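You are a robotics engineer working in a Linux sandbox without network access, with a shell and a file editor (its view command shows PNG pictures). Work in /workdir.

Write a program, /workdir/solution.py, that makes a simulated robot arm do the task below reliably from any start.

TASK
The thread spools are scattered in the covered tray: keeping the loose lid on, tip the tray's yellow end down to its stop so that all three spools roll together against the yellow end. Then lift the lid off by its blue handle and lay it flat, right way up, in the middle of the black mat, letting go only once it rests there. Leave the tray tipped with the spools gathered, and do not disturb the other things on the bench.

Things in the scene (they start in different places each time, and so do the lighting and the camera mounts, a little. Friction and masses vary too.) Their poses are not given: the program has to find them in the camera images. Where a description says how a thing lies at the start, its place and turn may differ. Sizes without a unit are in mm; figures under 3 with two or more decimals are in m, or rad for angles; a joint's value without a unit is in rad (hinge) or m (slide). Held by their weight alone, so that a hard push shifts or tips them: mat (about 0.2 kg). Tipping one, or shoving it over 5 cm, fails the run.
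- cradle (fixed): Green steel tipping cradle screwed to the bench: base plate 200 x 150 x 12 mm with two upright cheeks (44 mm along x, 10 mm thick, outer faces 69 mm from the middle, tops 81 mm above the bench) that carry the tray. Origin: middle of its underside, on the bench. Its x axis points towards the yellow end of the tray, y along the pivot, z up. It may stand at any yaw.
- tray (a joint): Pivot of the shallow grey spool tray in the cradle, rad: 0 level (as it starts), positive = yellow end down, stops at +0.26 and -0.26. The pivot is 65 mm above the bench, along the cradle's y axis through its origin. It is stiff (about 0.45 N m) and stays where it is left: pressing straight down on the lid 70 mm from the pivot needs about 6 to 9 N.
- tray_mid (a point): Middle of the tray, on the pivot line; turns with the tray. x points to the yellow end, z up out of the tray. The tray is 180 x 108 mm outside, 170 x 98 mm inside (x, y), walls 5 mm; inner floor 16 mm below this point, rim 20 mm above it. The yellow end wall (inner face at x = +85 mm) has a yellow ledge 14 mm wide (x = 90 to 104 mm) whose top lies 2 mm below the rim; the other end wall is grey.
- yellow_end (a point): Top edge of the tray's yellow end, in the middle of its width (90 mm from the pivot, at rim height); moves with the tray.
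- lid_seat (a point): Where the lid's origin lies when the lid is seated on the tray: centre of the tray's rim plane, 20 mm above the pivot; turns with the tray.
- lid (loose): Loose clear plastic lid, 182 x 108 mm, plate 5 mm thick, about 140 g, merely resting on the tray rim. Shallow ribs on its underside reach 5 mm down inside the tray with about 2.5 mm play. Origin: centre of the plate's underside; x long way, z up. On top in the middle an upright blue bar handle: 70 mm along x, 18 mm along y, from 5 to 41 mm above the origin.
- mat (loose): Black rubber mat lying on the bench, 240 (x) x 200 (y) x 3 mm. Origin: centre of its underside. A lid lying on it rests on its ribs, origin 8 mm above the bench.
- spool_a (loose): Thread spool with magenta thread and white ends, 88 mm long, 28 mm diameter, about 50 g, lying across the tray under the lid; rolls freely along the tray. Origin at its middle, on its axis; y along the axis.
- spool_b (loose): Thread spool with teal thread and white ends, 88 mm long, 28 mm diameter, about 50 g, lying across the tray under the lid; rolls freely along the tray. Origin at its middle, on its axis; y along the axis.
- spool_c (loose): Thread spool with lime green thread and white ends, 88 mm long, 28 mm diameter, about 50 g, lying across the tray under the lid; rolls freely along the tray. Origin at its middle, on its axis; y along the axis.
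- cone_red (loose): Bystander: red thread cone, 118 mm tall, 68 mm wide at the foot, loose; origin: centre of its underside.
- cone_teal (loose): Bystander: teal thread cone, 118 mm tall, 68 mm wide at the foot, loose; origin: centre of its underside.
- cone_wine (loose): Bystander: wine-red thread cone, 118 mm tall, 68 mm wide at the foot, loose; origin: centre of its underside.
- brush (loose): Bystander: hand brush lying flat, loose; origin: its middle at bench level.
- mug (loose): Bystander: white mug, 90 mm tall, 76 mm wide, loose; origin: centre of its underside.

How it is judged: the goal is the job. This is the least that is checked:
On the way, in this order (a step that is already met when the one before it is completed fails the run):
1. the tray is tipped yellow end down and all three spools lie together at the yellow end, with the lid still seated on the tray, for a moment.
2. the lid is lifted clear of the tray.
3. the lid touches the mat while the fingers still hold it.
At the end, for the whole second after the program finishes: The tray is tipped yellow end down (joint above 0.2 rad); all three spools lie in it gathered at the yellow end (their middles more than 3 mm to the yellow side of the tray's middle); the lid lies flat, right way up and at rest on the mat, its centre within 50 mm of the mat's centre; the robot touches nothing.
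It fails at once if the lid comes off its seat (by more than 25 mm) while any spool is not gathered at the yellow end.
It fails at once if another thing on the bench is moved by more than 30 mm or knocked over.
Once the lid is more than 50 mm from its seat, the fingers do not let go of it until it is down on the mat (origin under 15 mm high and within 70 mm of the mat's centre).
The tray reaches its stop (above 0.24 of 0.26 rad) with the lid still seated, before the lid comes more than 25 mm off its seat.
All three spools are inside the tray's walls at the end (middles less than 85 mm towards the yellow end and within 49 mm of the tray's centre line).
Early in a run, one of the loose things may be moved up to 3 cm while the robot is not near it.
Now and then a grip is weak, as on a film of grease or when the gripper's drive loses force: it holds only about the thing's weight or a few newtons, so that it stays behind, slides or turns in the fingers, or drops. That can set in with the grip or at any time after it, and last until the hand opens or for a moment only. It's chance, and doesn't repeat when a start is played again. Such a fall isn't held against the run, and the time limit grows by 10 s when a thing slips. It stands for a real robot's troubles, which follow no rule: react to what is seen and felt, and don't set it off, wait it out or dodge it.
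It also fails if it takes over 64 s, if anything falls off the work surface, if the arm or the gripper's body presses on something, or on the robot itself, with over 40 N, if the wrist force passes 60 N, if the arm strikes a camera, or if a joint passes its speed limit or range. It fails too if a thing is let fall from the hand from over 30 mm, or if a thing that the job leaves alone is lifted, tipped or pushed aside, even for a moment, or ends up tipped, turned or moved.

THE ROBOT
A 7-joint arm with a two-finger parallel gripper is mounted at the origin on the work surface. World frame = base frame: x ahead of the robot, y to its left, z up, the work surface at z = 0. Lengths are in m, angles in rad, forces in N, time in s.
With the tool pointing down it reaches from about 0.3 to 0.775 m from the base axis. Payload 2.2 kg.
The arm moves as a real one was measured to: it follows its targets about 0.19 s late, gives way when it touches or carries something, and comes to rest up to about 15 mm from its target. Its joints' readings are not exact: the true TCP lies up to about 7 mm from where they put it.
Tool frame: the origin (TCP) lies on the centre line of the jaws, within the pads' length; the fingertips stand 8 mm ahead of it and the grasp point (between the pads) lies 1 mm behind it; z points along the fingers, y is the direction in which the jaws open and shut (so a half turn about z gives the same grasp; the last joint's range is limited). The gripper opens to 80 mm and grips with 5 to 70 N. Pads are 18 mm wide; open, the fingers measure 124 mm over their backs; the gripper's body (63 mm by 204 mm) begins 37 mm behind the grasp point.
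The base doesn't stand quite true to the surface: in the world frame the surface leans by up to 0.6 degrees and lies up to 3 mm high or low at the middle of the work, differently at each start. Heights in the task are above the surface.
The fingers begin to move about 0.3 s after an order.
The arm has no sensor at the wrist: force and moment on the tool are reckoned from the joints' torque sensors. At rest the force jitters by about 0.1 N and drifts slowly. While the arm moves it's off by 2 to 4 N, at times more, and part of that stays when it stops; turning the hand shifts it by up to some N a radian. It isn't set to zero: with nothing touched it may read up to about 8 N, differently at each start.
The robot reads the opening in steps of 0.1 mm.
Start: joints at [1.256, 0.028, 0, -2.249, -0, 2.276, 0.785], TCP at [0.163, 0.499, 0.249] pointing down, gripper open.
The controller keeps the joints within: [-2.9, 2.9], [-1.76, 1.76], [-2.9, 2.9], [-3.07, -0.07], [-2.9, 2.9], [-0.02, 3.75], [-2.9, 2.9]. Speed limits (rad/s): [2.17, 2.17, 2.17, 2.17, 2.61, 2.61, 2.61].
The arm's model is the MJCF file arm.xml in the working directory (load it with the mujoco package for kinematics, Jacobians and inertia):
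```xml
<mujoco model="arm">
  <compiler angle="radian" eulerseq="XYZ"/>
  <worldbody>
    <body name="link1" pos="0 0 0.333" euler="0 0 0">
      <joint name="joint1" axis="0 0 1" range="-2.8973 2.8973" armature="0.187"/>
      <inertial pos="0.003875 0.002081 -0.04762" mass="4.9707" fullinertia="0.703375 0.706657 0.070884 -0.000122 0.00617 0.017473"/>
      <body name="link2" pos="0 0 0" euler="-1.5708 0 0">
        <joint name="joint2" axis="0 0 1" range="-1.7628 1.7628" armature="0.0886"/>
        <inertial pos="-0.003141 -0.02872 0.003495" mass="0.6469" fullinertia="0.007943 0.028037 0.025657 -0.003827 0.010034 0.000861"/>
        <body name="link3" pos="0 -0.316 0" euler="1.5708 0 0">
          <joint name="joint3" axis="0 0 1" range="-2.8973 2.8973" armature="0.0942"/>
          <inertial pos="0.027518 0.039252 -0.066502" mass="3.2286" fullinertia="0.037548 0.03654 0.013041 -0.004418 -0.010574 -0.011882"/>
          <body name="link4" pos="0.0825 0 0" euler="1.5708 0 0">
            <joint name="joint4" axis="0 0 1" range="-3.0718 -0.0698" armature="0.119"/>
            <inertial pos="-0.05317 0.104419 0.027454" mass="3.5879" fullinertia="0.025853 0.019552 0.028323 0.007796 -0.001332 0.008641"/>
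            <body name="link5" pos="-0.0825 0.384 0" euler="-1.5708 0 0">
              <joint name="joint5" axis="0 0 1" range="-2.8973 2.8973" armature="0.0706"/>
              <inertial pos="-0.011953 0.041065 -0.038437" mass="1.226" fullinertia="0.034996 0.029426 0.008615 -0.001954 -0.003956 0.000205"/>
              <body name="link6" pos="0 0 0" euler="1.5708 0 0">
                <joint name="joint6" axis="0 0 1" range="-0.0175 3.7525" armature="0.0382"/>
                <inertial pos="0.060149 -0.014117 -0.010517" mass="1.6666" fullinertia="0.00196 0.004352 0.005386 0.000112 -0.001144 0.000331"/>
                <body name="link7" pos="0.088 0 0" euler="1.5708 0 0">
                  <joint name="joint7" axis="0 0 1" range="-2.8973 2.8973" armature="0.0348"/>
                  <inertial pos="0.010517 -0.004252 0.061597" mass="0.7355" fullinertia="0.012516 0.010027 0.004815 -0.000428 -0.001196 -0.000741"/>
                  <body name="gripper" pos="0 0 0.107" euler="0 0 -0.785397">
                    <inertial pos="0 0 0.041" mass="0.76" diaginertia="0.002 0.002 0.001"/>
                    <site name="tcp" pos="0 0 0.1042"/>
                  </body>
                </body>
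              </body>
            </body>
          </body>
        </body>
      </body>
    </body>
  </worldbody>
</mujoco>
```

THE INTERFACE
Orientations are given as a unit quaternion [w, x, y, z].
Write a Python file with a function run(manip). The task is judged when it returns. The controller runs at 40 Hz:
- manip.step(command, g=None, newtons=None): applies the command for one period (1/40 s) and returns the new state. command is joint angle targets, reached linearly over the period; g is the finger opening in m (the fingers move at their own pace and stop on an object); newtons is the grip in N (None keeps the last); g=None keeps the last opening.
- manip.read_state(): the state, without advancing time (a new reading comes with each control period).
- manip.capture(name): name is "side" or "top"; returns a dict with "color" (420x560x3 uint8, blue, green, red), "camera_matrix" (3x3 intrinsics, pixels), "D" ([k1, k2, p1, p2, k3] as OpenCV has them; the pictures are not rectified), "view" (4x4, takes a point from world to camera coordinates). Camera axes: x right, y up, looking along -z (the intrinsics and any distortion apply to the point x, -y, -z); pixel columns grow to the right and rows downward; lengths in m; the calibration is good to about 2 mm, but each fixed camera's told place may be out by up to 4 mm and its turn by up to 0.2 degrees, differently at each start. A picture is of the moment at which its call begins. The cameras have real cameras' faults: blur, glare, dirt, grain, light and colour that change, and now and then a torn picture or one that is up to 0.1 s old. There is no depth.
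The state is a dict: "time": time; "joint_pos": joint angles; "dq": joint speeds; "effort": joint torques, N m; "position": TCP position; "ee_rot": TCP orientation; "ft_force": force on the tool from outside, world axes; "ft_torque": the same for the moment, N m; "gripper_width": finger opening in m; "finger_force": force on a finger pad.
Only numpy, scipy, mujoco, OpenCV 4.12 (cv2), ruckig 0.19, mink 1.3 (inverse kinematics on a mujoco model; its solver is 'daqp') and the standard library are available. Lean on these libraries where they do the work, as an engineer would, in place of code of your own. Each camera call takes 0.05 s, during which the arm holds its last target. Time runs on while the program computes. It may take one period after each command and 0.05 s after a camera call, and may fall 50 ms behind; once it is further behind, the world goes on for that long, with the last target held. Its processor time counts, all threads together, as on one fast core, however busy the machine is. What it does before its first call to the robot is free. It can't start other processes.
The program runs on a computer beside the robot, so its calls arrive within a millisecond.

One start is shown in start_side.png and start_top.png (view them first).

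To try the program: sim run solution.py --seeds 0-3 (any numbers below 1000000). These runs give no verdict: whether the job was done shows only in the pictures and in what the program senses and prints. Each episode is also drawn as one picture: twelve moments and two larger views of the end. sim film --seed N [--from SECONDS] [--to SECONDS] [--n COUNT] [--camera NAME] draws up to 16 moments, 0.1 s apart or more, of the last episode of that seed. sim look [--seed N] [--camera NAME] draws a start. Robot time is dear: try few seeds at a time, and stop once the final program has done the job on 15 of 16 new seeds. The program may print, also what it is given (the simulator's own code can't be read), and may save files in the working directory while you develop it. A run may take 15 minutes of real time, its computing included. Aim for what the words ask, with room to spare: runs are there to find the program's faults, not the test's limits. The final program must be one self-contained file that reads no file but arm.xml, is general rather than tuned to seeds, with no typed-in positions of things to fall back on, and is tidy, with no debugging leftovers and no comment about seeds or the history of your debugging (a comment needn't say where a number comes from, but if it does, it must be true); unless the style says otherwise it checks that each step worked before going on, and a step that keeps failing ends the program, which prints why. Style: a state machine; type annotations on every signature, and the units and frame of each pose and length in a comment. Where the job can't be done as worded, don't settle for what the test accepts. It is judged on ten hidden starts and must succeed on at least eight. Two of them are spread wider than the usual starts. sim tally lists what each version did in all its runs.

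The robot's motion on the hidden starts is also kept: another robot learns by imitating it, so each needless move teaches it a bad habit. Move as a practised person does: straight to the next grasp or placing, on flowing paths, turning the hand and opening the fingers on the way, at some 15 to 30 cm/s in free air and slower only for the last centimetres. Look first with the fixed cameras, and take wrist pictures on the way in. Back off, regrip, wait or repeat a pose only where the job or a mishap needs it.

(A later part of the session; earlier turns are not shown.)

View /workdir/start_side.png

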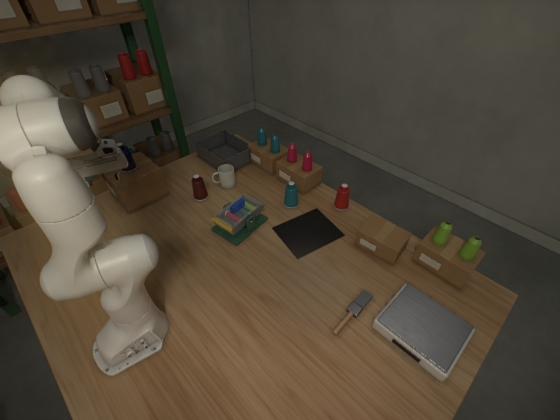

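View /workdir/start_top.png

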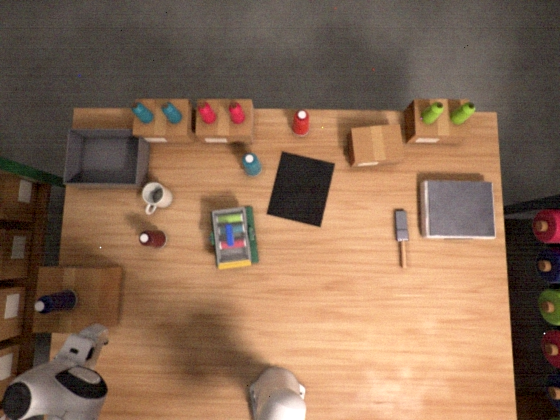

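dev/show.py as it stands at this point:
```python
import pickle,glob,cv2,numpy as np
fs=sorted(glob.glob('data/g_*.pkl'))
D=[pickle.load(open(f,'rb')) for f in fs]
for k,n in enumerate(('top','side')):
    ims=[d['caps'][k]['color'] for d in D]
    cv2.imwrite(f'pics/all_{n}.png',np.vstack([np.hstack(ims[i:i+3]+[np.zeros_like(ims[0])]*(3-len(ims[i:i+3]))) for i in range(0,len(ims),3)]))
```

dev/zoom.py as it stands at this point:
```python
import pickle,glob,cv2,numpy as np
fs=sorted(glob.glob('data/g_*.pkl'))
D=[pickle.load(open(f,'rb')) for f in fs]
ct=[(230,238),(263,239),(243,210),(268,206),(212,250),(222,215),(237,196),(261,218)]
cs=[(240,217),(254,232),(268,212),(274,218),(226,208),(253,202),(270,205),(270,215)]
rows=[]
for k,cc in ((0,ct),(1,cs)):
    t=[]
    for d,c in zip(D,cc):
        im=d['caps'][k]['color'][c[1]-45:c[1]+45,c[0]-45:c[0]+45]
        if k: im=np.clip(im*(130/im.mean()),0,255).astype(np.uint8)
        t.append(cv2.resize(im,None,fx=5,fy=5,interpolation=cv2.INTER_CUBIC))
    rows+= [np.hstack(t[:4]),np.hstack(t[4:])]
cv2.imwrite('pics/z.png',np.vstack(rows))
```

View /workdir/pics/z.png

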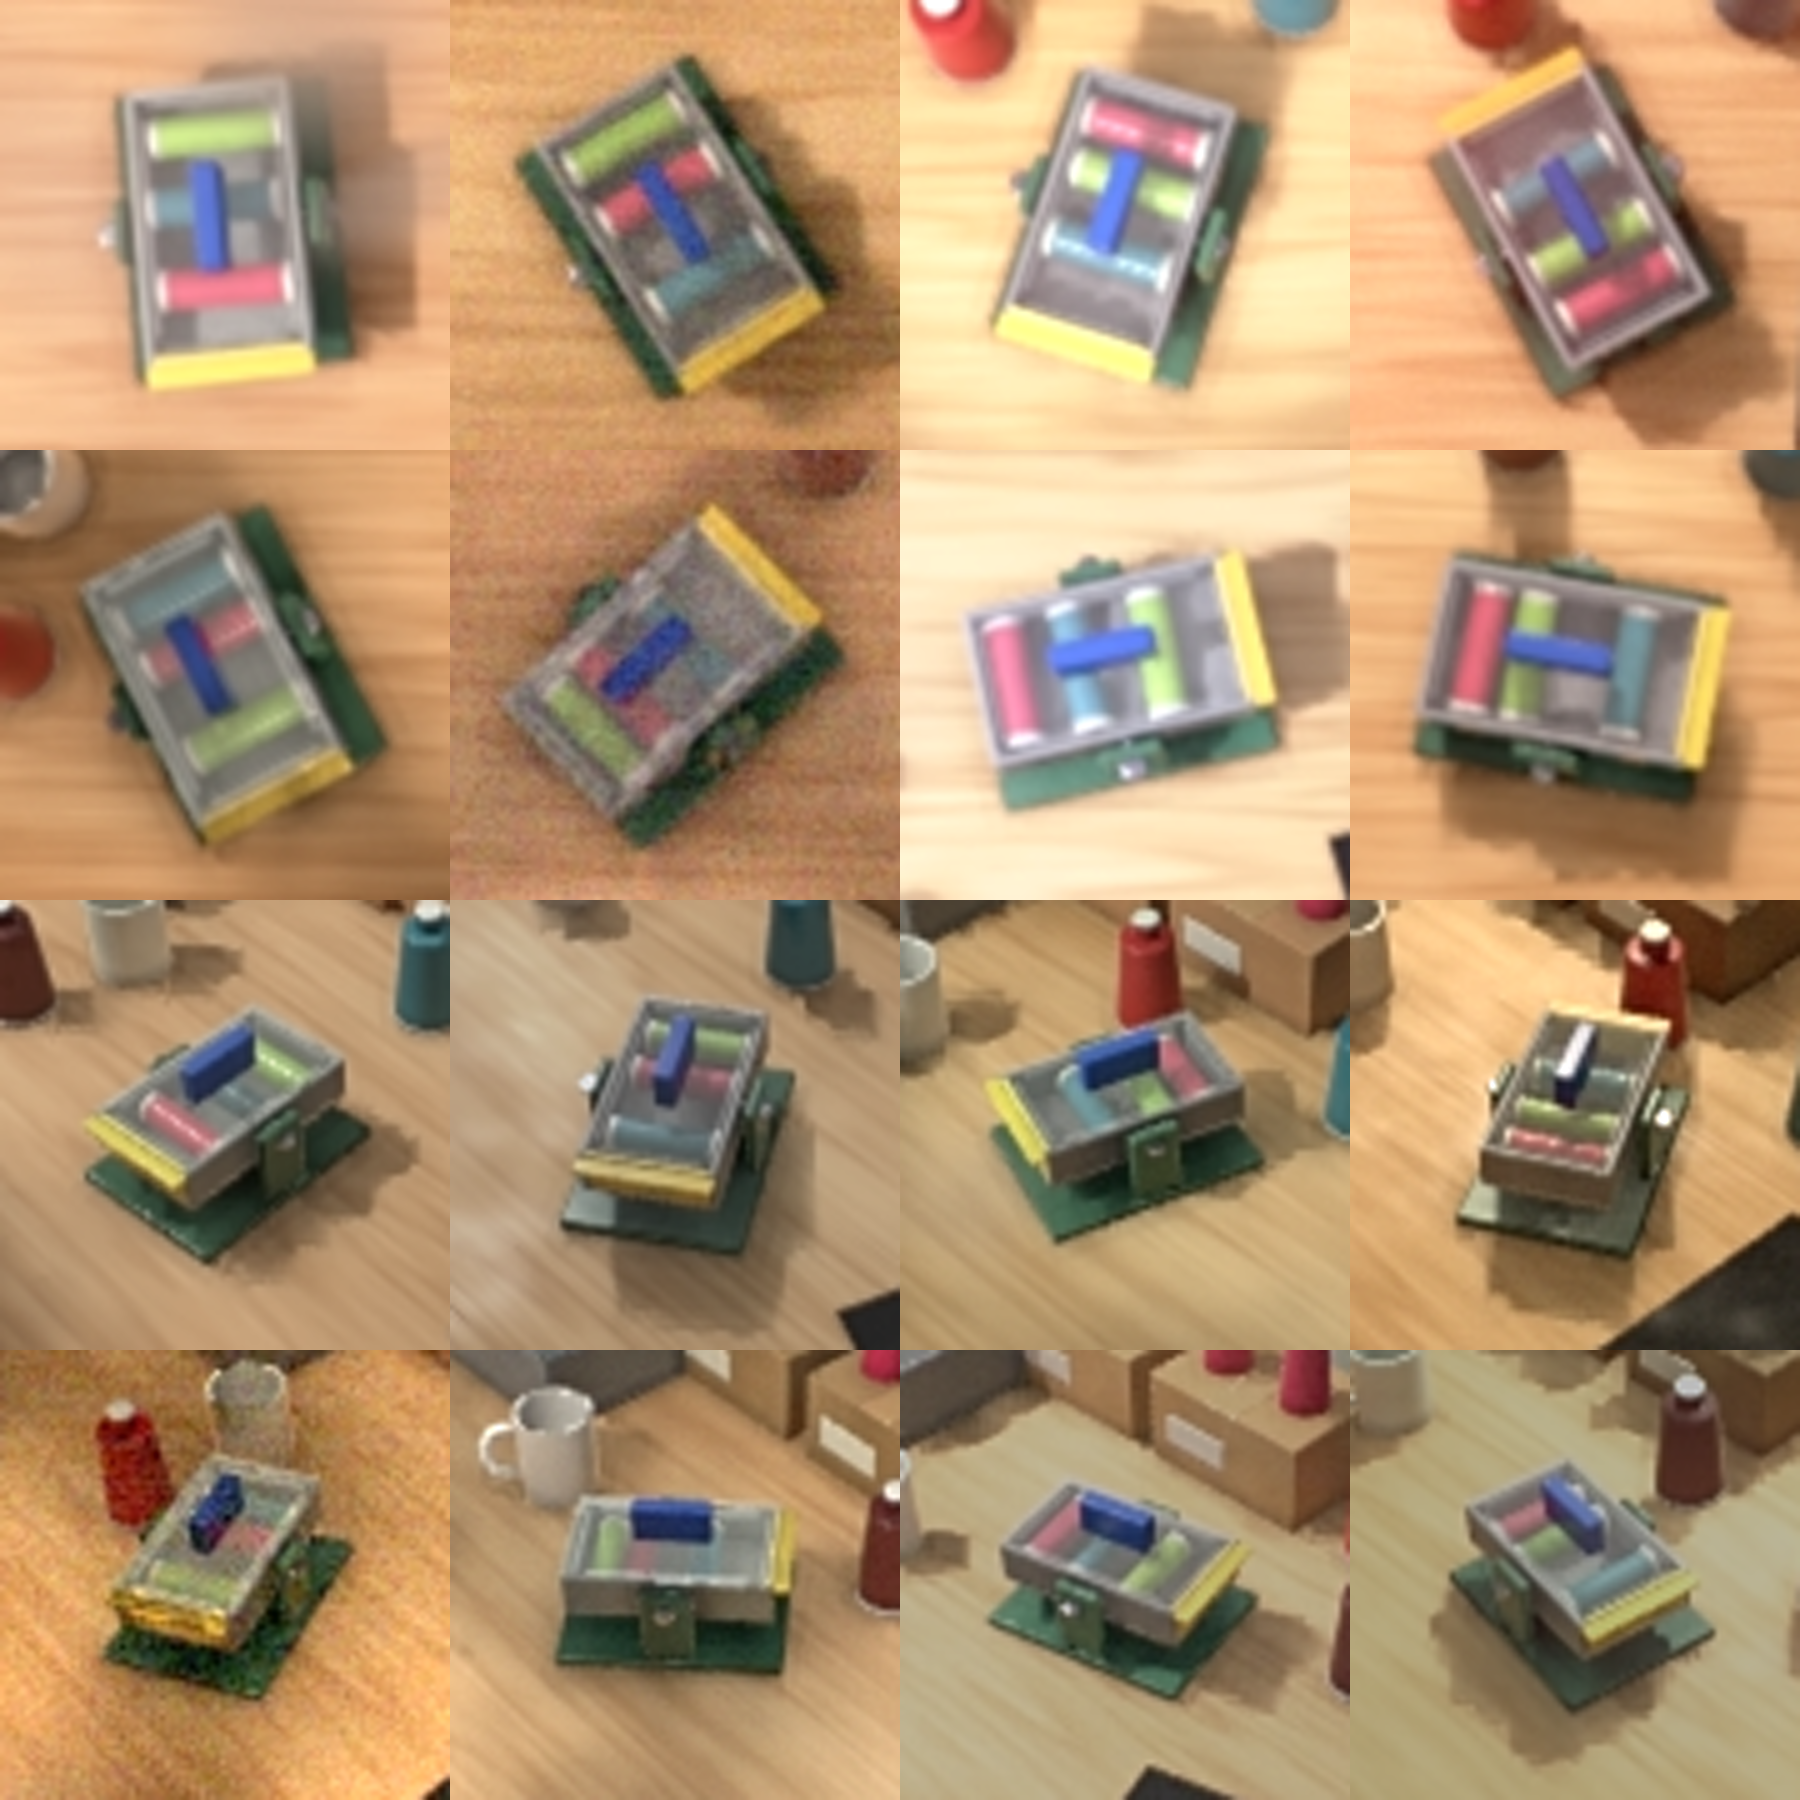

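```bash
cd /workdir; cat > dev/vis.py <<'E'
from __future__ import annotations
import itertools
from dataclasses import dataclass
import cv2, numpy as np
from scipy.optimize import minimize
from scipy.spatial.transform import Rotation
Array=np.ndarray
cv2.setNumThreads(1)
PIVOT_HEIGHT=0.065
def pose(position=(0,0,0),yaw=0.,pitch=0.,roll=0.):
    T=np.eye(4); T[:3,:3]=Rotation.from_euler('ZYX',[yaw,pitch,roll]).as_matrix(); T[:3,3]=position; return T
def apply(T,p): return np.asarray(p)@T[:3,:3].T+T[:3,3]
CRADLE_BOXES=np.array([[[-.1,-.075,0],[.1,.075,.012]],[[-.022,.059,.012],[.022,.069,.081]],[[-.022,-.069,.012],[.022,-.059,.081]]])
TRAY_BOXES=np.array([[[-.09,-.054,-.02],[.09,.054,.022]],[[.09,-.054,.013],[.104,.054,.018]]])
HANDLE_BOX=np.array([[[-.035,-.009,.005],[.035,.009,.041]]])
CELL=.004
GX,GY=np.meshgrid(np.arange(.2,.9,CELL),np.arange(-.6,.6,CELL),indexing='ij')
class View:
    def __init__(s,shots):
        s.K=np.array(shots[0]['camera_matrix']); s.D=np.array(shots[0]['D']); s.V=np.diag([1,-1,-1,1.])@np.array(shots[0]['view'])
        s.eye=np.linalg.inv(s.V)[:3,3]
        im=np.median([x['color'] for x in shots],axis=0).astype(np.float32)
        s.im=im
        bench=np.median(s.sample(im,np.dstack([GX,GY,0*GX])[10:120:4,50:250:4]).reshape(-1,3),axis=0)
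        s.im=im*(np.array([.55,.75,1.])/bench).astype(np.float32)
        sm=cv2.GaussianBlur(s.im,(0,0),.7)
        b,g,r=cv2.split(sm); t=b+g+r+.3
        s.blue=np.clip((b-np.maximum(g,r))/t/.15,0,1)
        s.yellow=np.clip(((np.minimum(g,r)-b)/t-.09)/.1,0,1)
        s.green=np.clip(((g-r)/t+.02)/.06,0,1)*np.clip((.7-g)/.2,0,1)*(1-s.blue)
        root=np.sqrt(sm+.02)
        s.gx=cv2.Sobel(root,-1,1,0,scale=1/8); s.gy=cv2.Sobel(root,-1,0,1,scale=1/8)
    def project(s,p):
        c=apply(s.V,p); x=c[...,0]/c[...,2]; y=c[...,1]/c[...,2]; k1,k2,p1,p2,k3=s.D; r=x*x+y*y
        f=1+r*(k1+r*(k2+r*k3))
        return np.stack([s.K[0,0]*(x*f+2*p1*x*y+p2*(r+2*x*x))+s.K[0,2],s.K[1,1]*(y*f+p1*(r+2*y*y)+2*p2*x*y)+s.K[1,2]],-1)
    def sample(s,im,p):
        return lookup(im,s.project(p))
    def plan(s,im,z): return s.sample(im,np.dstack([GX,GY,0*GX+z]))
def lookup(im,uv):
    o=cv2.remap(im,uv.astype(np.float32).reshape(-1,uv.shape[-2],2),None,cv2.INTER_LINEAR)
    return o.reshape(uv.shape[:-1]+im.shape[2:])
def bar(yaw,cx,hx,hy,n=32):
    x,y=np.meshgrid(*[np.arange(-n,n+1)*CELL]*2,indexing='ij')
    u=x*np.cos(yaw)+y*np.sin(yaw)-cx; v=-x*np.sin(yaw)+y*np.cos(yaw)
    m=np.clip((hx-abs(u))/CELL+.5,0,1)*np.clip((hy-abs(v))/CELL+.5,0,1)
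    return (m/m.sum()).astype(np.float32)
YAWS=np.radians(np.arange(0,360,10))
KER=[(1.5*bar(a,0,.035,.009)-.5*bar(a,0,.05,.03)*2,1.5*bar(a,.095,.01,.054)-bar(a,.095,.03,.07),bar(a,0,.1,.075)) for a in YAWS]
def coarse(views):
    W=dict(zip(range(2),(1,.5)))
    L=[sum(W[i]*v.plan(getattr(v,n),z) for i,v in enumerate(views)) for n,z in(('blue',.118),('yellow',.083),('green',.012))]
    best=(-1,)
    for a,ks in zip(YAWS,KER):
        sc=sum(cv2.filter2D(l,-1,k,borderType=cv2.BORDER_CONSTANT) for l,k in zip(L,ks))
        i=np.unravel_index(sc.argmax(),sc.shape)
        if sc[i]>best[0]: best=(sc[i],GX[i],GY[i],a)
    return best
def blocked(pts,eye,T,boxes):
    Ti=np.linalg.inv(T); p=apply(Ti,pts)[...,None,:]; d=apply(Ti,eye)-p
    d=d/np.linalg.norm(d,axis=-1,keepdims=True)+1e-12
    a=(boxes[:,0]+3e-4-p)/d; b=(boxes[:,1]-3e-4-p)/d
    return (np.maximum(np.minimum(a,b).max(-1),0)<np.maximum(a,b).min(-1)).any(-1)
def edges(boxes):
    out=[]
    for bx in boxes:
        for ax in range(3):
            L=bx[1,ax]-bx[0,ax]
            if L<.015: continue
            n=max(1,round(L/.025))
            for i,j in itertools.product((0,1),repeat=2):
                p=np.zeros((n*6,3)); p[:,ax]=bx[0,ax]+(np.arange(n*6)+.5)/(n*6)*L
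                p[:,(ax+1)%3]=bx[i,(ax+1)%3]; p[:,(ax+2)%3]=bx[j,(ax+2)%3]
                out+=list(p.reshape(n,6,3))
    return np.array(out)
def parts(C,tilt):
    T=C@pose((0,0,PIVOT_HEIGHT),pitch=tilt)
    return [(C,CRADLE_BOXES),(T,TRAY_BOXES),(T@pose((0,0,.02)),HANDLE_BOX)]
def visible(v,P):
    E=np.concatenate([apply(T,edges(b)) for T,b in P])
    hid=np.any([blocked(E,v.eye,T,b) for T,b in P],axis=0)
    return E[hid.sum(1)<=1]
def score(v,E):
    uv=v.project(E); t=uv[:,-1]-uv[:,0]; L=np.linalg.norm(t,axis=1)+1e-9; t=t/L[:,None]
    g=lookup(v.gx,uv).mean(1)*t[:,1:]-lookup(v.gy,uv).mean(1)*t[:,:1]
    m=np.linalg.norm(g,axis=1)
    return (m/(m+.2)*L).sum()/L.sum()
def refine(v,x0):
    x0=np.array(x0); C=pose((*x0[:2],0),x0[2]); E=apply(np.linalg.inv(C),visible(v,parts(C,0)))
    S=np.array([.004,.004,.04])
    f=lambda u:-score(v,apply(pose((*(x0+u*S)[:2],0),(x0+u*S)[2]),E))
    st=min((np.array(u) for u in itertools.product((-2,-1,0,1,2.),(-2,-1,0,1,2.),(-1.5,0,1.5))),key=f)
    r=minimize(f,st,method='Nelder-Mead',options=dict(initial_simplex=st+np.vstack([np.zeros(3),.5*np.eye(3)]),xatol=.03,fatol=1e-3))
    return x0+r.x*S,-r.fun
def mat(v):
    g=cv2.GaussianBlur(v.plan(v.im[...,2].copy(),.003),(0,0),.8); best=(9,)
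    for th in(.25,.35,.45,.55,.65):
        m=cv2.morphologyEx((g<th).astype(np.uint8),cv2.MORPH_OPEN,np.ones((5,5),np.uint8))
        for c in cv2.findContours(m,cv2.RETR_LIST,cv2.CHAIN_APPROX_NONE)[0]:
            (cy,cx),(w,h),a=cv2.minAreaRect(c)
            if min(w,h)<30: continue
            e=abs(max(w,h)*CELL/.24-1)+abs(min(w,h)*CELL/.2-1)+1-cv2.contourArea(c)/w/h
            if e<best[0]: best=(e,GX[0,0]+cx*CELL,GY[0,0]+cy*CELL,np.radians((90 if w>h else 0)-a)%np.pi,th)
    return np.array(best)
if __name__=='__main__':
    import pickle,glob,time
    np.set_printoptions(precision=4,suppress=True,linewidth=200)
    tiles=[]
    for f in sorted(glob.glob('data/g_*.pkl')):
        d=pickle.load(open(f,'rb')); t0=time.process_time()
        vs=[View([c for c in d['caps'] if c['name']==n]) for n in('top','side')]; t1=time.process_time()
        c=coarse(vs); t2=time.process_time()
        a,sa=refine(vs[0],c[1:]); b,sb=refine(vs[1],a); t3=time.process_time()
        print(np.array(c),a,round(sa,3),b-a,round(sb,3),np.array([t1-t0,t2-t1,t3-t2])); print('   ',mat(vs[0]),mat(vs[1]))
        for v,x in zip(vs,(a,b)):
            C=pose((*x[:2],0),x[2]); u=v.project(apply(C,[0,0,.06])).astype(int)
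            im=cv2.resize(np.clip(v.im*200,0,255).astype(np.uint8)[u[1]-45:u[1]+45,u[0]-45:u[0]+45],None,fx=5,fy=5,interpolation=cv2.INTER_CUBIC)
            for p in (v.project(visible(v,parts(C,0))).reshape(-1,2)-u+45+.5)*5-.5: cv2.circle(im,tuple(np.round(p).astype(int)),1,(0,0,255),-1)
            tiles.append(im)
    cv2.imwrite('pics/z.png',np.vstack([np.hstack(tiles[i:i+4]) for i in range(0,16,4)]))
E
python dev/vis.py
```

View /workdir/pics/z.png

```text
[2.6082 0.524  0.156  3.3161] [0.5289 0.1562 3.2449] 0.234 [-0.0076 -0.0043 -0.0031] 0.303 [0.0876 0.4231 0.0397]
    [ 0.0503  0.6216 -0.2372  2.8879  0.65  ] [ 0.0433  0.6148 -0.2409  2.8843  0.65  ]
[2.4851 0.52   0.04   3.6652] [0.5235 0.0432 3.7246] 0.32 [-0.0007  0.0022 -0.0015] 0.308 [0.0617 0.4139 0.0451]
    [ 0.0421  0.5688 -0.2976  2.7493  0.65  ] [ 0.0544  0.5663 -0.2969  2.7485  0.65  ]
[2.2802 0.628  0.124  2.7925] [0.6324 0.1252 2.811 ] 0.267 [-0.0052 -0.0124 -0.0061] 0.35 [0.0446 0.4116 0.0436]
    [ 0.0601  0.4703 -0.2739  0.1651  0.55  ] [ 0.0578  0.4711 -0.2848  0.1651  0.65  ]
[1.5883 0.616  0.052  0.5236] [0.6136 0.051  0.523 ] 0.312 [-0.0007 -0.0033 -0.0126] 0.319 [0.0528 0.4125 0.0422]
    [ 0.0544  0.5734 -0.2105  3.0772  0.65  ] [ 0.0494  0.5697 -0.2136  3.0828  0.65  ]
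[2.967  0.48   0.24   3.6652] [0.4838 0.2406 3.6415] 0.305 [0.0001 0.0011 0.0226] 0.325 [0.0504 0.4245 0.043 ]
    [ 0.0677  0.527  -0.1355  0.0997  0.65  ] [ 0.0615  0.528  -0.1353  0.1049  0.65  ]
[2.7961 0.612  0.188  5.4105] [0.6077 0.1924 5.4965] 0.282 [ 0.0055  0.0043 -0.0043] 0.31 [0.0503 0.4211 0.0416]
    [ 0.0541  0.4274 -0.3069  0.2075  0.65  ] [ 0.05    0.4305 -0.3027  0.1974  0.65  ]
[2.4487 0.668  0.144  4.8869] [0.6653 0.144  4.9428] 0.247 [-0.0001 -0.0003 -0.0012] 0.305 [0.0514 0.4203 0.0408]
    [ 0.0523  0.4633 -0.1305  0.2754  0.65  ] [ 0.0445  0.4632 -0.1331  0.2818  0.65  ]
[2.4337 0.592  0.076  4.5379] [0.5919 0.0802 4.5612] 0.288 [-0.0014  0.0047  0.0001] 0.273 [0.0438 0.4476 0.0419]
    [ 0.0447  0.473  -0.2955  3.0419  0.65  ] [ 0.0556  0.4697 -0.2946  3.0419  0.65  ]
```

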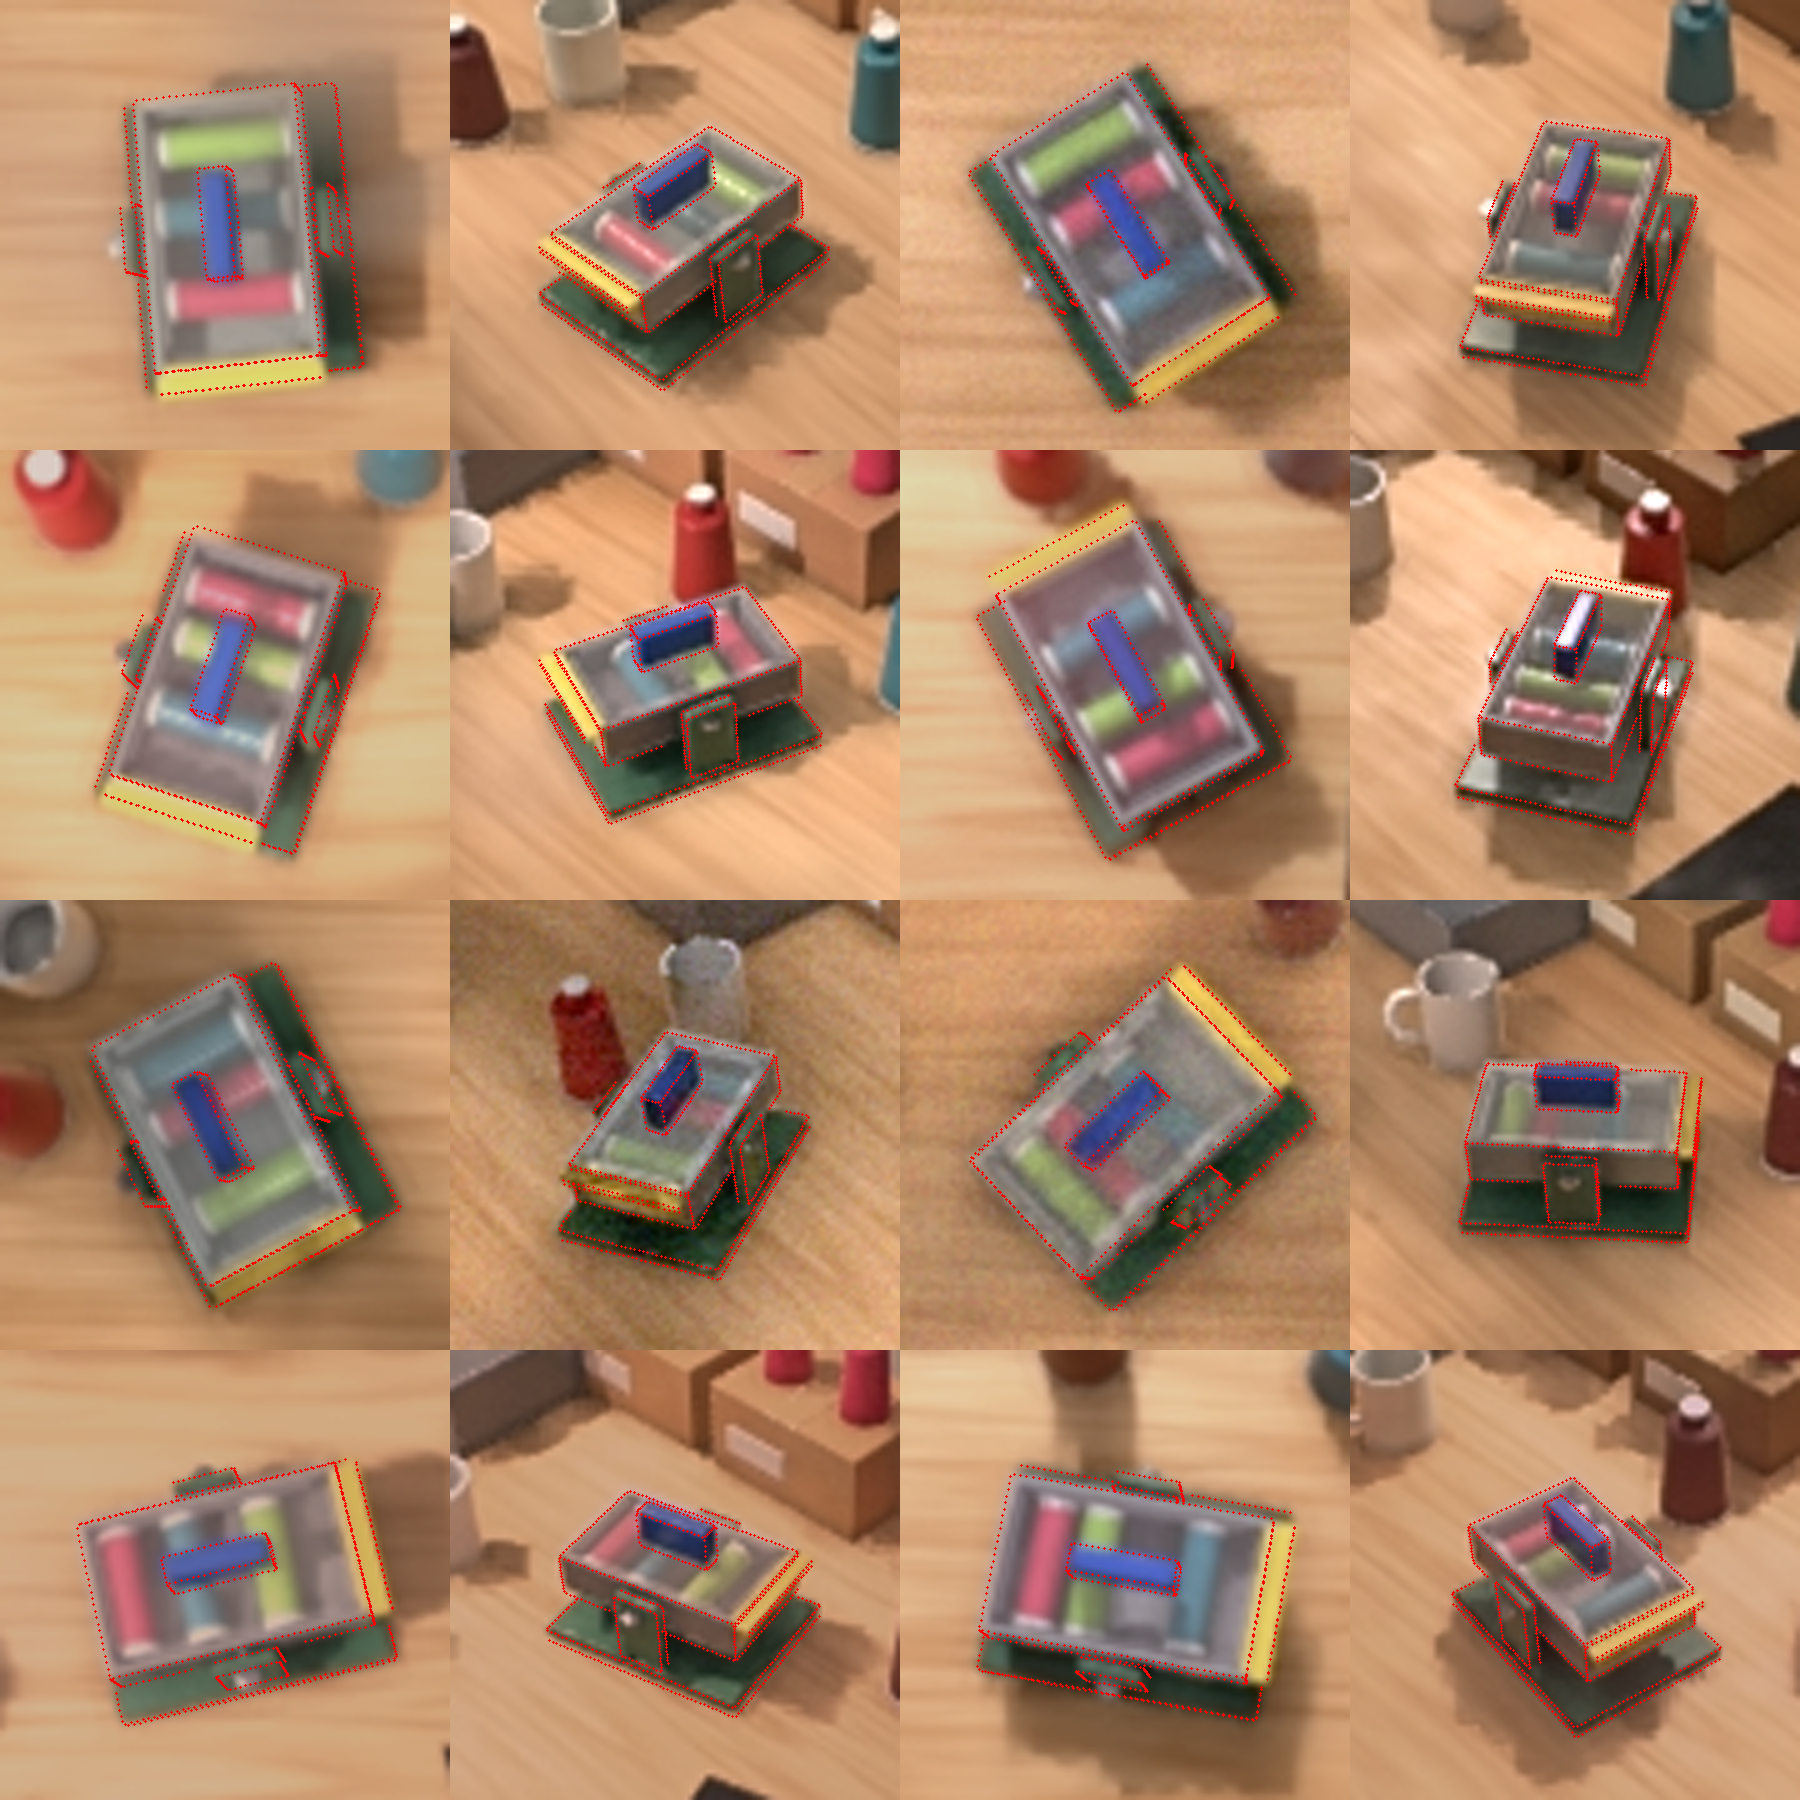

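```bash
cd /workdir; mkdir -p looks; for s in $(seq 100 129); do p=$(sim look --seed $s --camera top | awk '{print $2}'); mv $p looks/top_$s.png; done
cat > dev/stat.py <<'E'
import sys; sys.path.insert(0,'dev')
from vis import *
import pickle,glob
D=[pickle.load(open(f,'rb')) for f in sorted(glob.glob('data/g_*.pkl'))]
S=[[c for c in d['caps'] if c['name']=='top'] for d in D]
for f in sorted(glob.glob('looks/top_*.png')):
    c=dict(D[5]['caps'][0]); c['color']=cv2.imread(f); S.append([c])
tiles=[]
for s in S:
    v=View(s); c=coarse([v]); a,sa=refine(v,c[1:]); m=mat(v)
    print(np.round(c[0],2),a.round(3),round(sa,2),'r',np.hypot(*a[:2]).round(3),'rel yaw',np.degrees((a[2]-np.arctan2(a[1],a[0])+np.pi)%(2*np.pi)-np.pi).round(),m.round(3))
    y,x=np.meshgrid(np.arange(.24,-.24,-.002),np.arange(.24,-.24,-.002))
    im=np.clip(v.sample(v.im,apply(pose((*a[:2],0),a[2]),np.dstack([x,y,0*x+.118])))*200,0,255).astype(np.uint8)
    cv2.rectangle(im,(120-51,120-58),(120+51,120-27),(0,0,255)); cv2.circle(im,(120,120),80,(0,0,0))
    tiles.append(im)
tiles+=[0*im]*2
cv2.imwrite('pics/z.png',np.vstack([np.hstack(tiles[i:i+8]) for i in range(0,40,8)]))
E
mv dev/stat.py dev/stats_.py; python dev/stats_.py
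```

View /workdir/pics/z.png

```text
1.75 [0.529 0.156 3.245] 0.23 r 0.551 rel yaw 169.0 [ 0.05   0.622 -0.237  2.888  0.65 ]
1.91 [0.524 0.043 3.725] 0.32 r 0.525 rel yaw -151.0 [ 0.042  0.569 -0.298  2.749  0.65 ]
1.58 [0.632 0.125 2.811] 0.27 r 0.645 rel yaw 150.0 [ 0.06   0.47  -0.274  0.165  0.55 ]
1.45 [0.614 0.051 0.523] 0.31 r 0.616 rel yaw 25.0 [ 0.054  0.573 -0.211  3.077  0.65 ]
1.87 [0.484 0.241 3.641] 0.31 r 0.54 rel yaw -178.0 [ 0.068  0.527 -0.136  0.1    0.65 ]
1.95 [0.608 0.192 5.497] 0.28 r 0.637 rel yaw -63.0 [ 0.054  0.427 -0.307  0.207  0.65 ]
1.67 [0.665 0.144 4.943] 0.25 r 0.681 rel yaw -89.0 [ 0.052  0.463 -0.13   0.275  0.65 ]
1.87 [0.592 0.08  4.561] 0.29 r 0.597 rel yaw -106.0 [ 0.045  0.473 -0.296  3.042  0.65 ]
1.94 [0.606 0.17  3.449] 0.31 r 0.63 rel yaw -178.0 [ 0.06   0.535 -0.177  3.017  0.65 ]
1.98 [0.509 0.132 0.574] 0.3 r 0.526 rel yaw 18.0 [ 0.045  0.444 -0.173  0.464  0.55 ]
1.85 [0.481 0.163 5.054] 0.29 r 0.508 rel yaw -89.0 [ 0.088  0.485 -0.136  0.142  0.65 ]
1.64 [0.646 0.099 2.291] 0.28 r 0.653 rel yaw 123.0 [ 0.069  0.53  -0.192  2.793  0.45 ]
1.89 [0.577 0.116 3.94 ] 0.29 r 0.589 rel yaw -146.0 [ 0.059  0.64  -0.263  0.087  0.65 ]
1.48 [0.496 0.276 0.036] 0.3 r 0.568 rel yaw -27.0 [ 0.047  0.517 -0.138  3.051  0.65 ]
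1.74 [0.542 0.153 6.096] 0.27 r 0.563 rel yaw -26.0 [ 0.046  0.449 -0.139  3.065  0.65 ]
1.78 [0.566 0.075 1.491] 0.32 r 0.571 rel yaw 78.0 [ 0.093  0.602 -0.295  2.867  0.65 ]
1.31 [0.485 0.219 5.331] 0.21 r 0.532 rel yaw -79.0 [ 0.059  0.452 -0.23   0.043  0.55 ]
1.98 [0.649 0.268 5.229] 0.24 r 0.702 rel yaw -83.0 [ 0.052  0.408 -0.161  0.364  0.65 ]
1.71 [0.595 0.128 0.025] 0.32 r 0.609 rel yaw -11.0 [ 0.07   0.53  -0.214  0.     0.65 ]
1.95 [0.611 0.066 1.019] 0.34 r 0.614 rel yaw 52.0 [ 0.09   0.547 -0.3    2.962  0.65 ]
1.85 [0.546 0.151 3.251] 0.31 r 0.566 rel yaw 171.0 [ 0.058  0.602 -0.29   2.987  0.55 ]
1.75 [ 0.619 -0.029  0.704] 0.33 r 0.62 rel yaw 43.0 [ 0.076  0.424 -0.305  2.601  0.65 ]
1.93 [0.552 0.01  1.278] 0.34 r 0.552 rel yaw 72.0 [ 0.07   0.521 -0.248  0.091  0.35 ]
1.67 [0.501 0.04  2.043] 0.24 r 0.503 rel yaw 113.0 [ 0.047  0.463 -0.281  3.037  0.55 ]
0.56 [0.581 0.116 2.873] 0.23 r 0.593 rel yaw 153.0 [ 0.06   0.574 -0.278  3.092  0.65 ]
2.05 [0.568 0.085 5.422] 0.33 r 0.575 rel yaw -58.0 [ 0.051  0.402 -0.315  3.11   0.65 ]
0.4 [0.507 0.273 4.535] 0.25 r 0.576 rel yaw -129.0 [ 0.063  0.545 -0.277  3.017  0.65 ]
1.72 [0.523 0.234 4.057] 0.28 r 0.573 rel yaw -152.0 [ 0.051  0.483 -0.227  0.391  0.55 ]
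1.81 [0.58  0.028 0.993] 0.31 r 0.581 rel yaw 54.0 [ 0.094  0.496 -0.263  2.905  0.65 ]
2.04 [0.511 0.174 0.527] 0.34 r 0.54 rel yaw 11.0 [ 0.053  0.451 -0.244  3.013  0.65 ]
1.7 [0.532 0.101 4.492] 0.26 r 0.541 rel yaw -113.0 [ 0.07   0.589 -0.22   0.033  0.65 ]
1.88 [0.559 0.099 4.309] 0.28 r 0.568 rel yaw -123.0 [ 0.111  0.642 -0.186  2.863  0.65 ]
2.01 [0.645 0.196 1.567] 0.29 r 0.674 rel yaw 73.0 [ 0.049  0.556 -0.17   0.412  0.65 ]
1.79 [0.493 0.029 4.311] 0.28 r 0.494 rel yaw -116.0 [ 0.089  0.563 -0.236  3.017  0.55 ]
1.4 [0.606 0.075 3.031] 0.27 r 0.611 rel yaw 167.0 [ 0.093  0.61  -0.209  0.069  0.55 ]
1.26 [0.499 0.122 2.575] 0.25 r 0.514 rel yaw 134.0 [ 0.093  0.508 -0.191  0.464  0.65 ]
1.79 [0.549 0.177 5.7  ] 0.29 r 0.577 rel yaw -51.0 [ 0.082  0.581 -0.299  0.064  0.65 ]
1.77 [0.467 0.107 2.745] 0.29 r 0.479 rel yaw 144.0 [ 0.074  0.559 -0.356  3.073  0.65 ]
```

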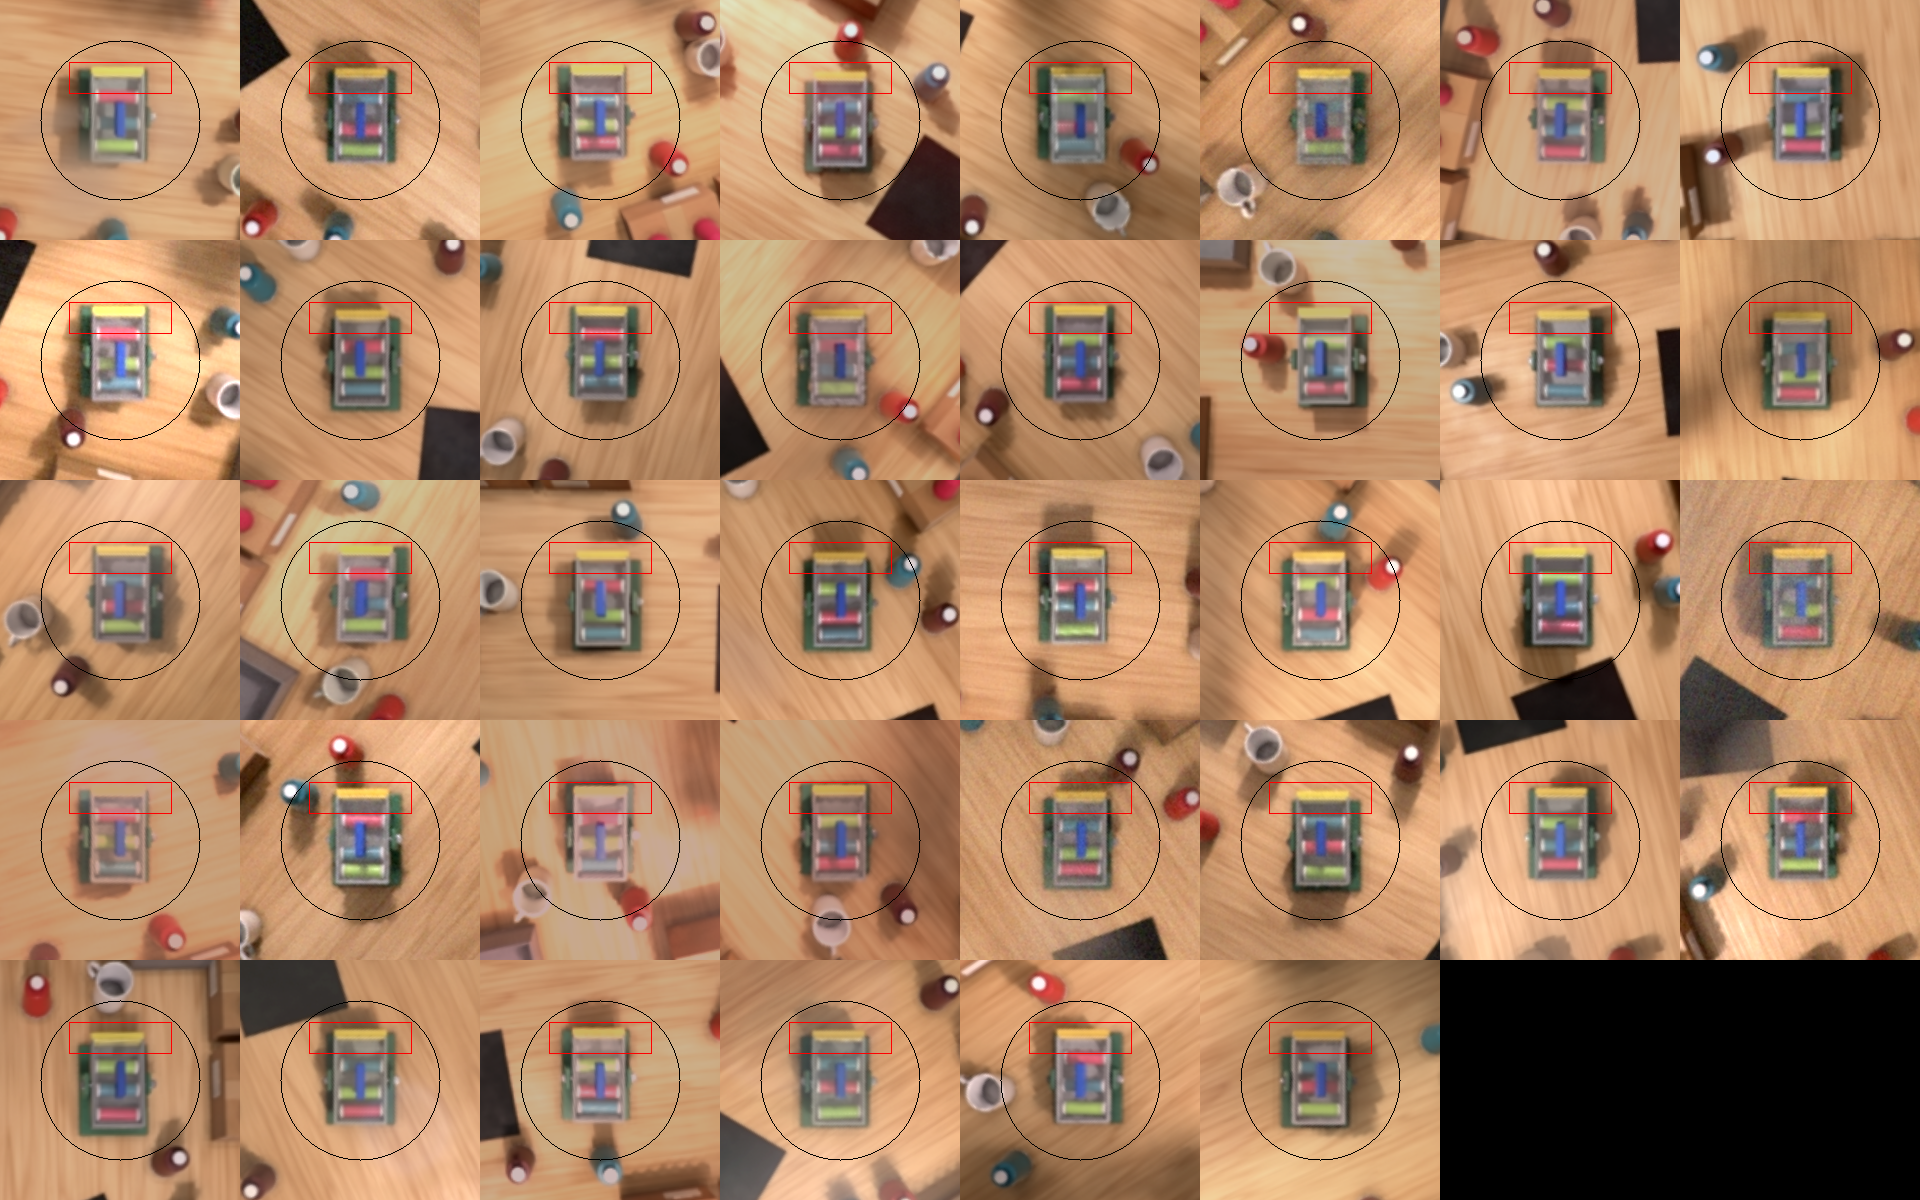

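```bash
cd /workdir; mkdir -p logs; cat > dev/probe.py <<'E'
import sys; sys.path.insert(0,'/workdir/dev')
from vis import *
import mujoco, mink, pickle, time
model=mujoco.MjModel.from_xml_path('/workdir/arm.xml')
def run(manip):
    log=[];caps=[]
    s=manip.read_state()
    def look(n=1):
        o=[]
        for name in('top','side'):
            sh=[manip.capture(name) for _ in range(n)]
            for c in sh: caps.append((name,dict(c),manip.read_state()))
            o.append(View(sh))
        return o
    vs=look(3); c=coarse(vs); a,_=refine(vs[0],c[1:]); b,_=refine(vs[1],a); x=.6*a+.4*b; m=mat(vs[0])
    cfg=mink.Configuration(model); cfg.update(np.array(s['joint_pos']))
    task=mink.FrameTask('tcp','site',1.,.3); post=mink.PostureTask(model,[0,0,.01,0,0,0,0]); post.set_target(np.zeros(7))
    st={'p':np.array([*s['position'],1.256,0.]),'s':s}
    def go(p,tag,**k):
        task.set_target(mink.SE3.from_matrix(pose(p[:3],p[3],p[4],np.pi)))
        for _ in range(2): cfg.integrate_inplace(mink.solve_ik(cfg,[task,post],.025,'daqp',1e-6),.025)
        st['s']=manip.step(cfg.q.copy(),**k); st['p']=p.copy(); log.append((tag,p.copy(),cfg.q.copy(),st['s']))
    def mv(p,T,tag,**k):
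        p0=st['p']
        for u in np.linspace(0,1,int(T*40)+1)[1:]: go(p0+(np.array(p)-p0)*u**3*(10-15*u+6*u*u),tag,**k)
    def hold(T,tag,**k): mv(st['p'],T,tag,**k)
    n=round((1.0-x[2])/np.pi); yaw=x[2]+n*np.pi; sg=(-1)**n
    C=pose((*x[:2],0),x[2]); T1=C@pose((0,0,.065),pitch=.26)
    pp=apply(C,[.069,0,.098])
    mv([*pp[:2],.2,yaw,.15*sg],2.5,'go',g=.05); mv([*pp[:2],.115,yaw,.15*sg],1,'down'); hold(.8,'h')
    f0=st['s']['ft_force'][2]
    for i in range(160):
        go(st['p']-[0,0,.00075,0,0],'press')
        if st['s']['ft_force'][2]-f0>20: break
    hold(.5,'h2'); look()
    mv([*apply(T1,[.065,0,.05]),yaw,.2*sg],.8,'up'); look()
    mv([*apply(T1,[0,0,.043]),yaw,.26*sg],1,'slide'); hold(.6,'h3'); look()
    hold(1.2,'close',g=0,newtons=25)
    mv([*apply(T1,[0,0,.11]),yaw,.26*sg],1,'lift')
    my=m[3]+round((min(yaw,1.5)-m[3])/np.pi)*np.pi
    mv([*m[1:3],.17,my,0],2.2,'carry'); mv([*m[1:3],.055,my,0],1,'lower'); hold(.5,'h4')
    f0=st['s']['ft_force'][2]
    for i in range(80):
        go(st['p']-[0,0,.00075,0,0],'set')
        if st['s']['ft_force'][2]-f0>8: break
    hold(1.,'open',g=.05); mv(st['p']+[0,0,.1,0,0],1,'away'); hold(.4,'end'); look()
    pickle.dump((log,caps,x,m),open('/workdir/logs/p_%.3f.pkl'%x[0],'wb')); print(x,m)
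E
sim run dev/probe.py --seeds 2-3; ls logs
```

```text
seed 2: ran (21.41 s, 0.38 s of it while the program computed)
  peaks (forces smoothed over 0.04 s; joint_speed as a share of its limit): {'wrist_N': 27.23, 'joint_speed': 0.5}
  printed:
    [0.52332416 0.04412835 3.72302237] [ 0.04355113  0.56866498 -0.29769037  2.74853464  0.65      ]
seed 3: ran (21.81 s, 0.48 s of it while the program computed)
  peaks (forces smoothed over 0.04 s; joint_speed as a share of its limit): {'wrist_N': 21.89, 'joint_speed': 0.44}
  printed:
    [0.61333001 0.04967884 0.51850426] [ 0.05444269  0.57344873 -0.21054504  3.07716581  0.65      ]
seed 2 drawn, picture: /workdir/pics/film_10_2.png
seed 3 drawn, picture: /workdir/pics/film_10_3.png
2 run
p_0.523.pkl
p_0.613.pkl
```

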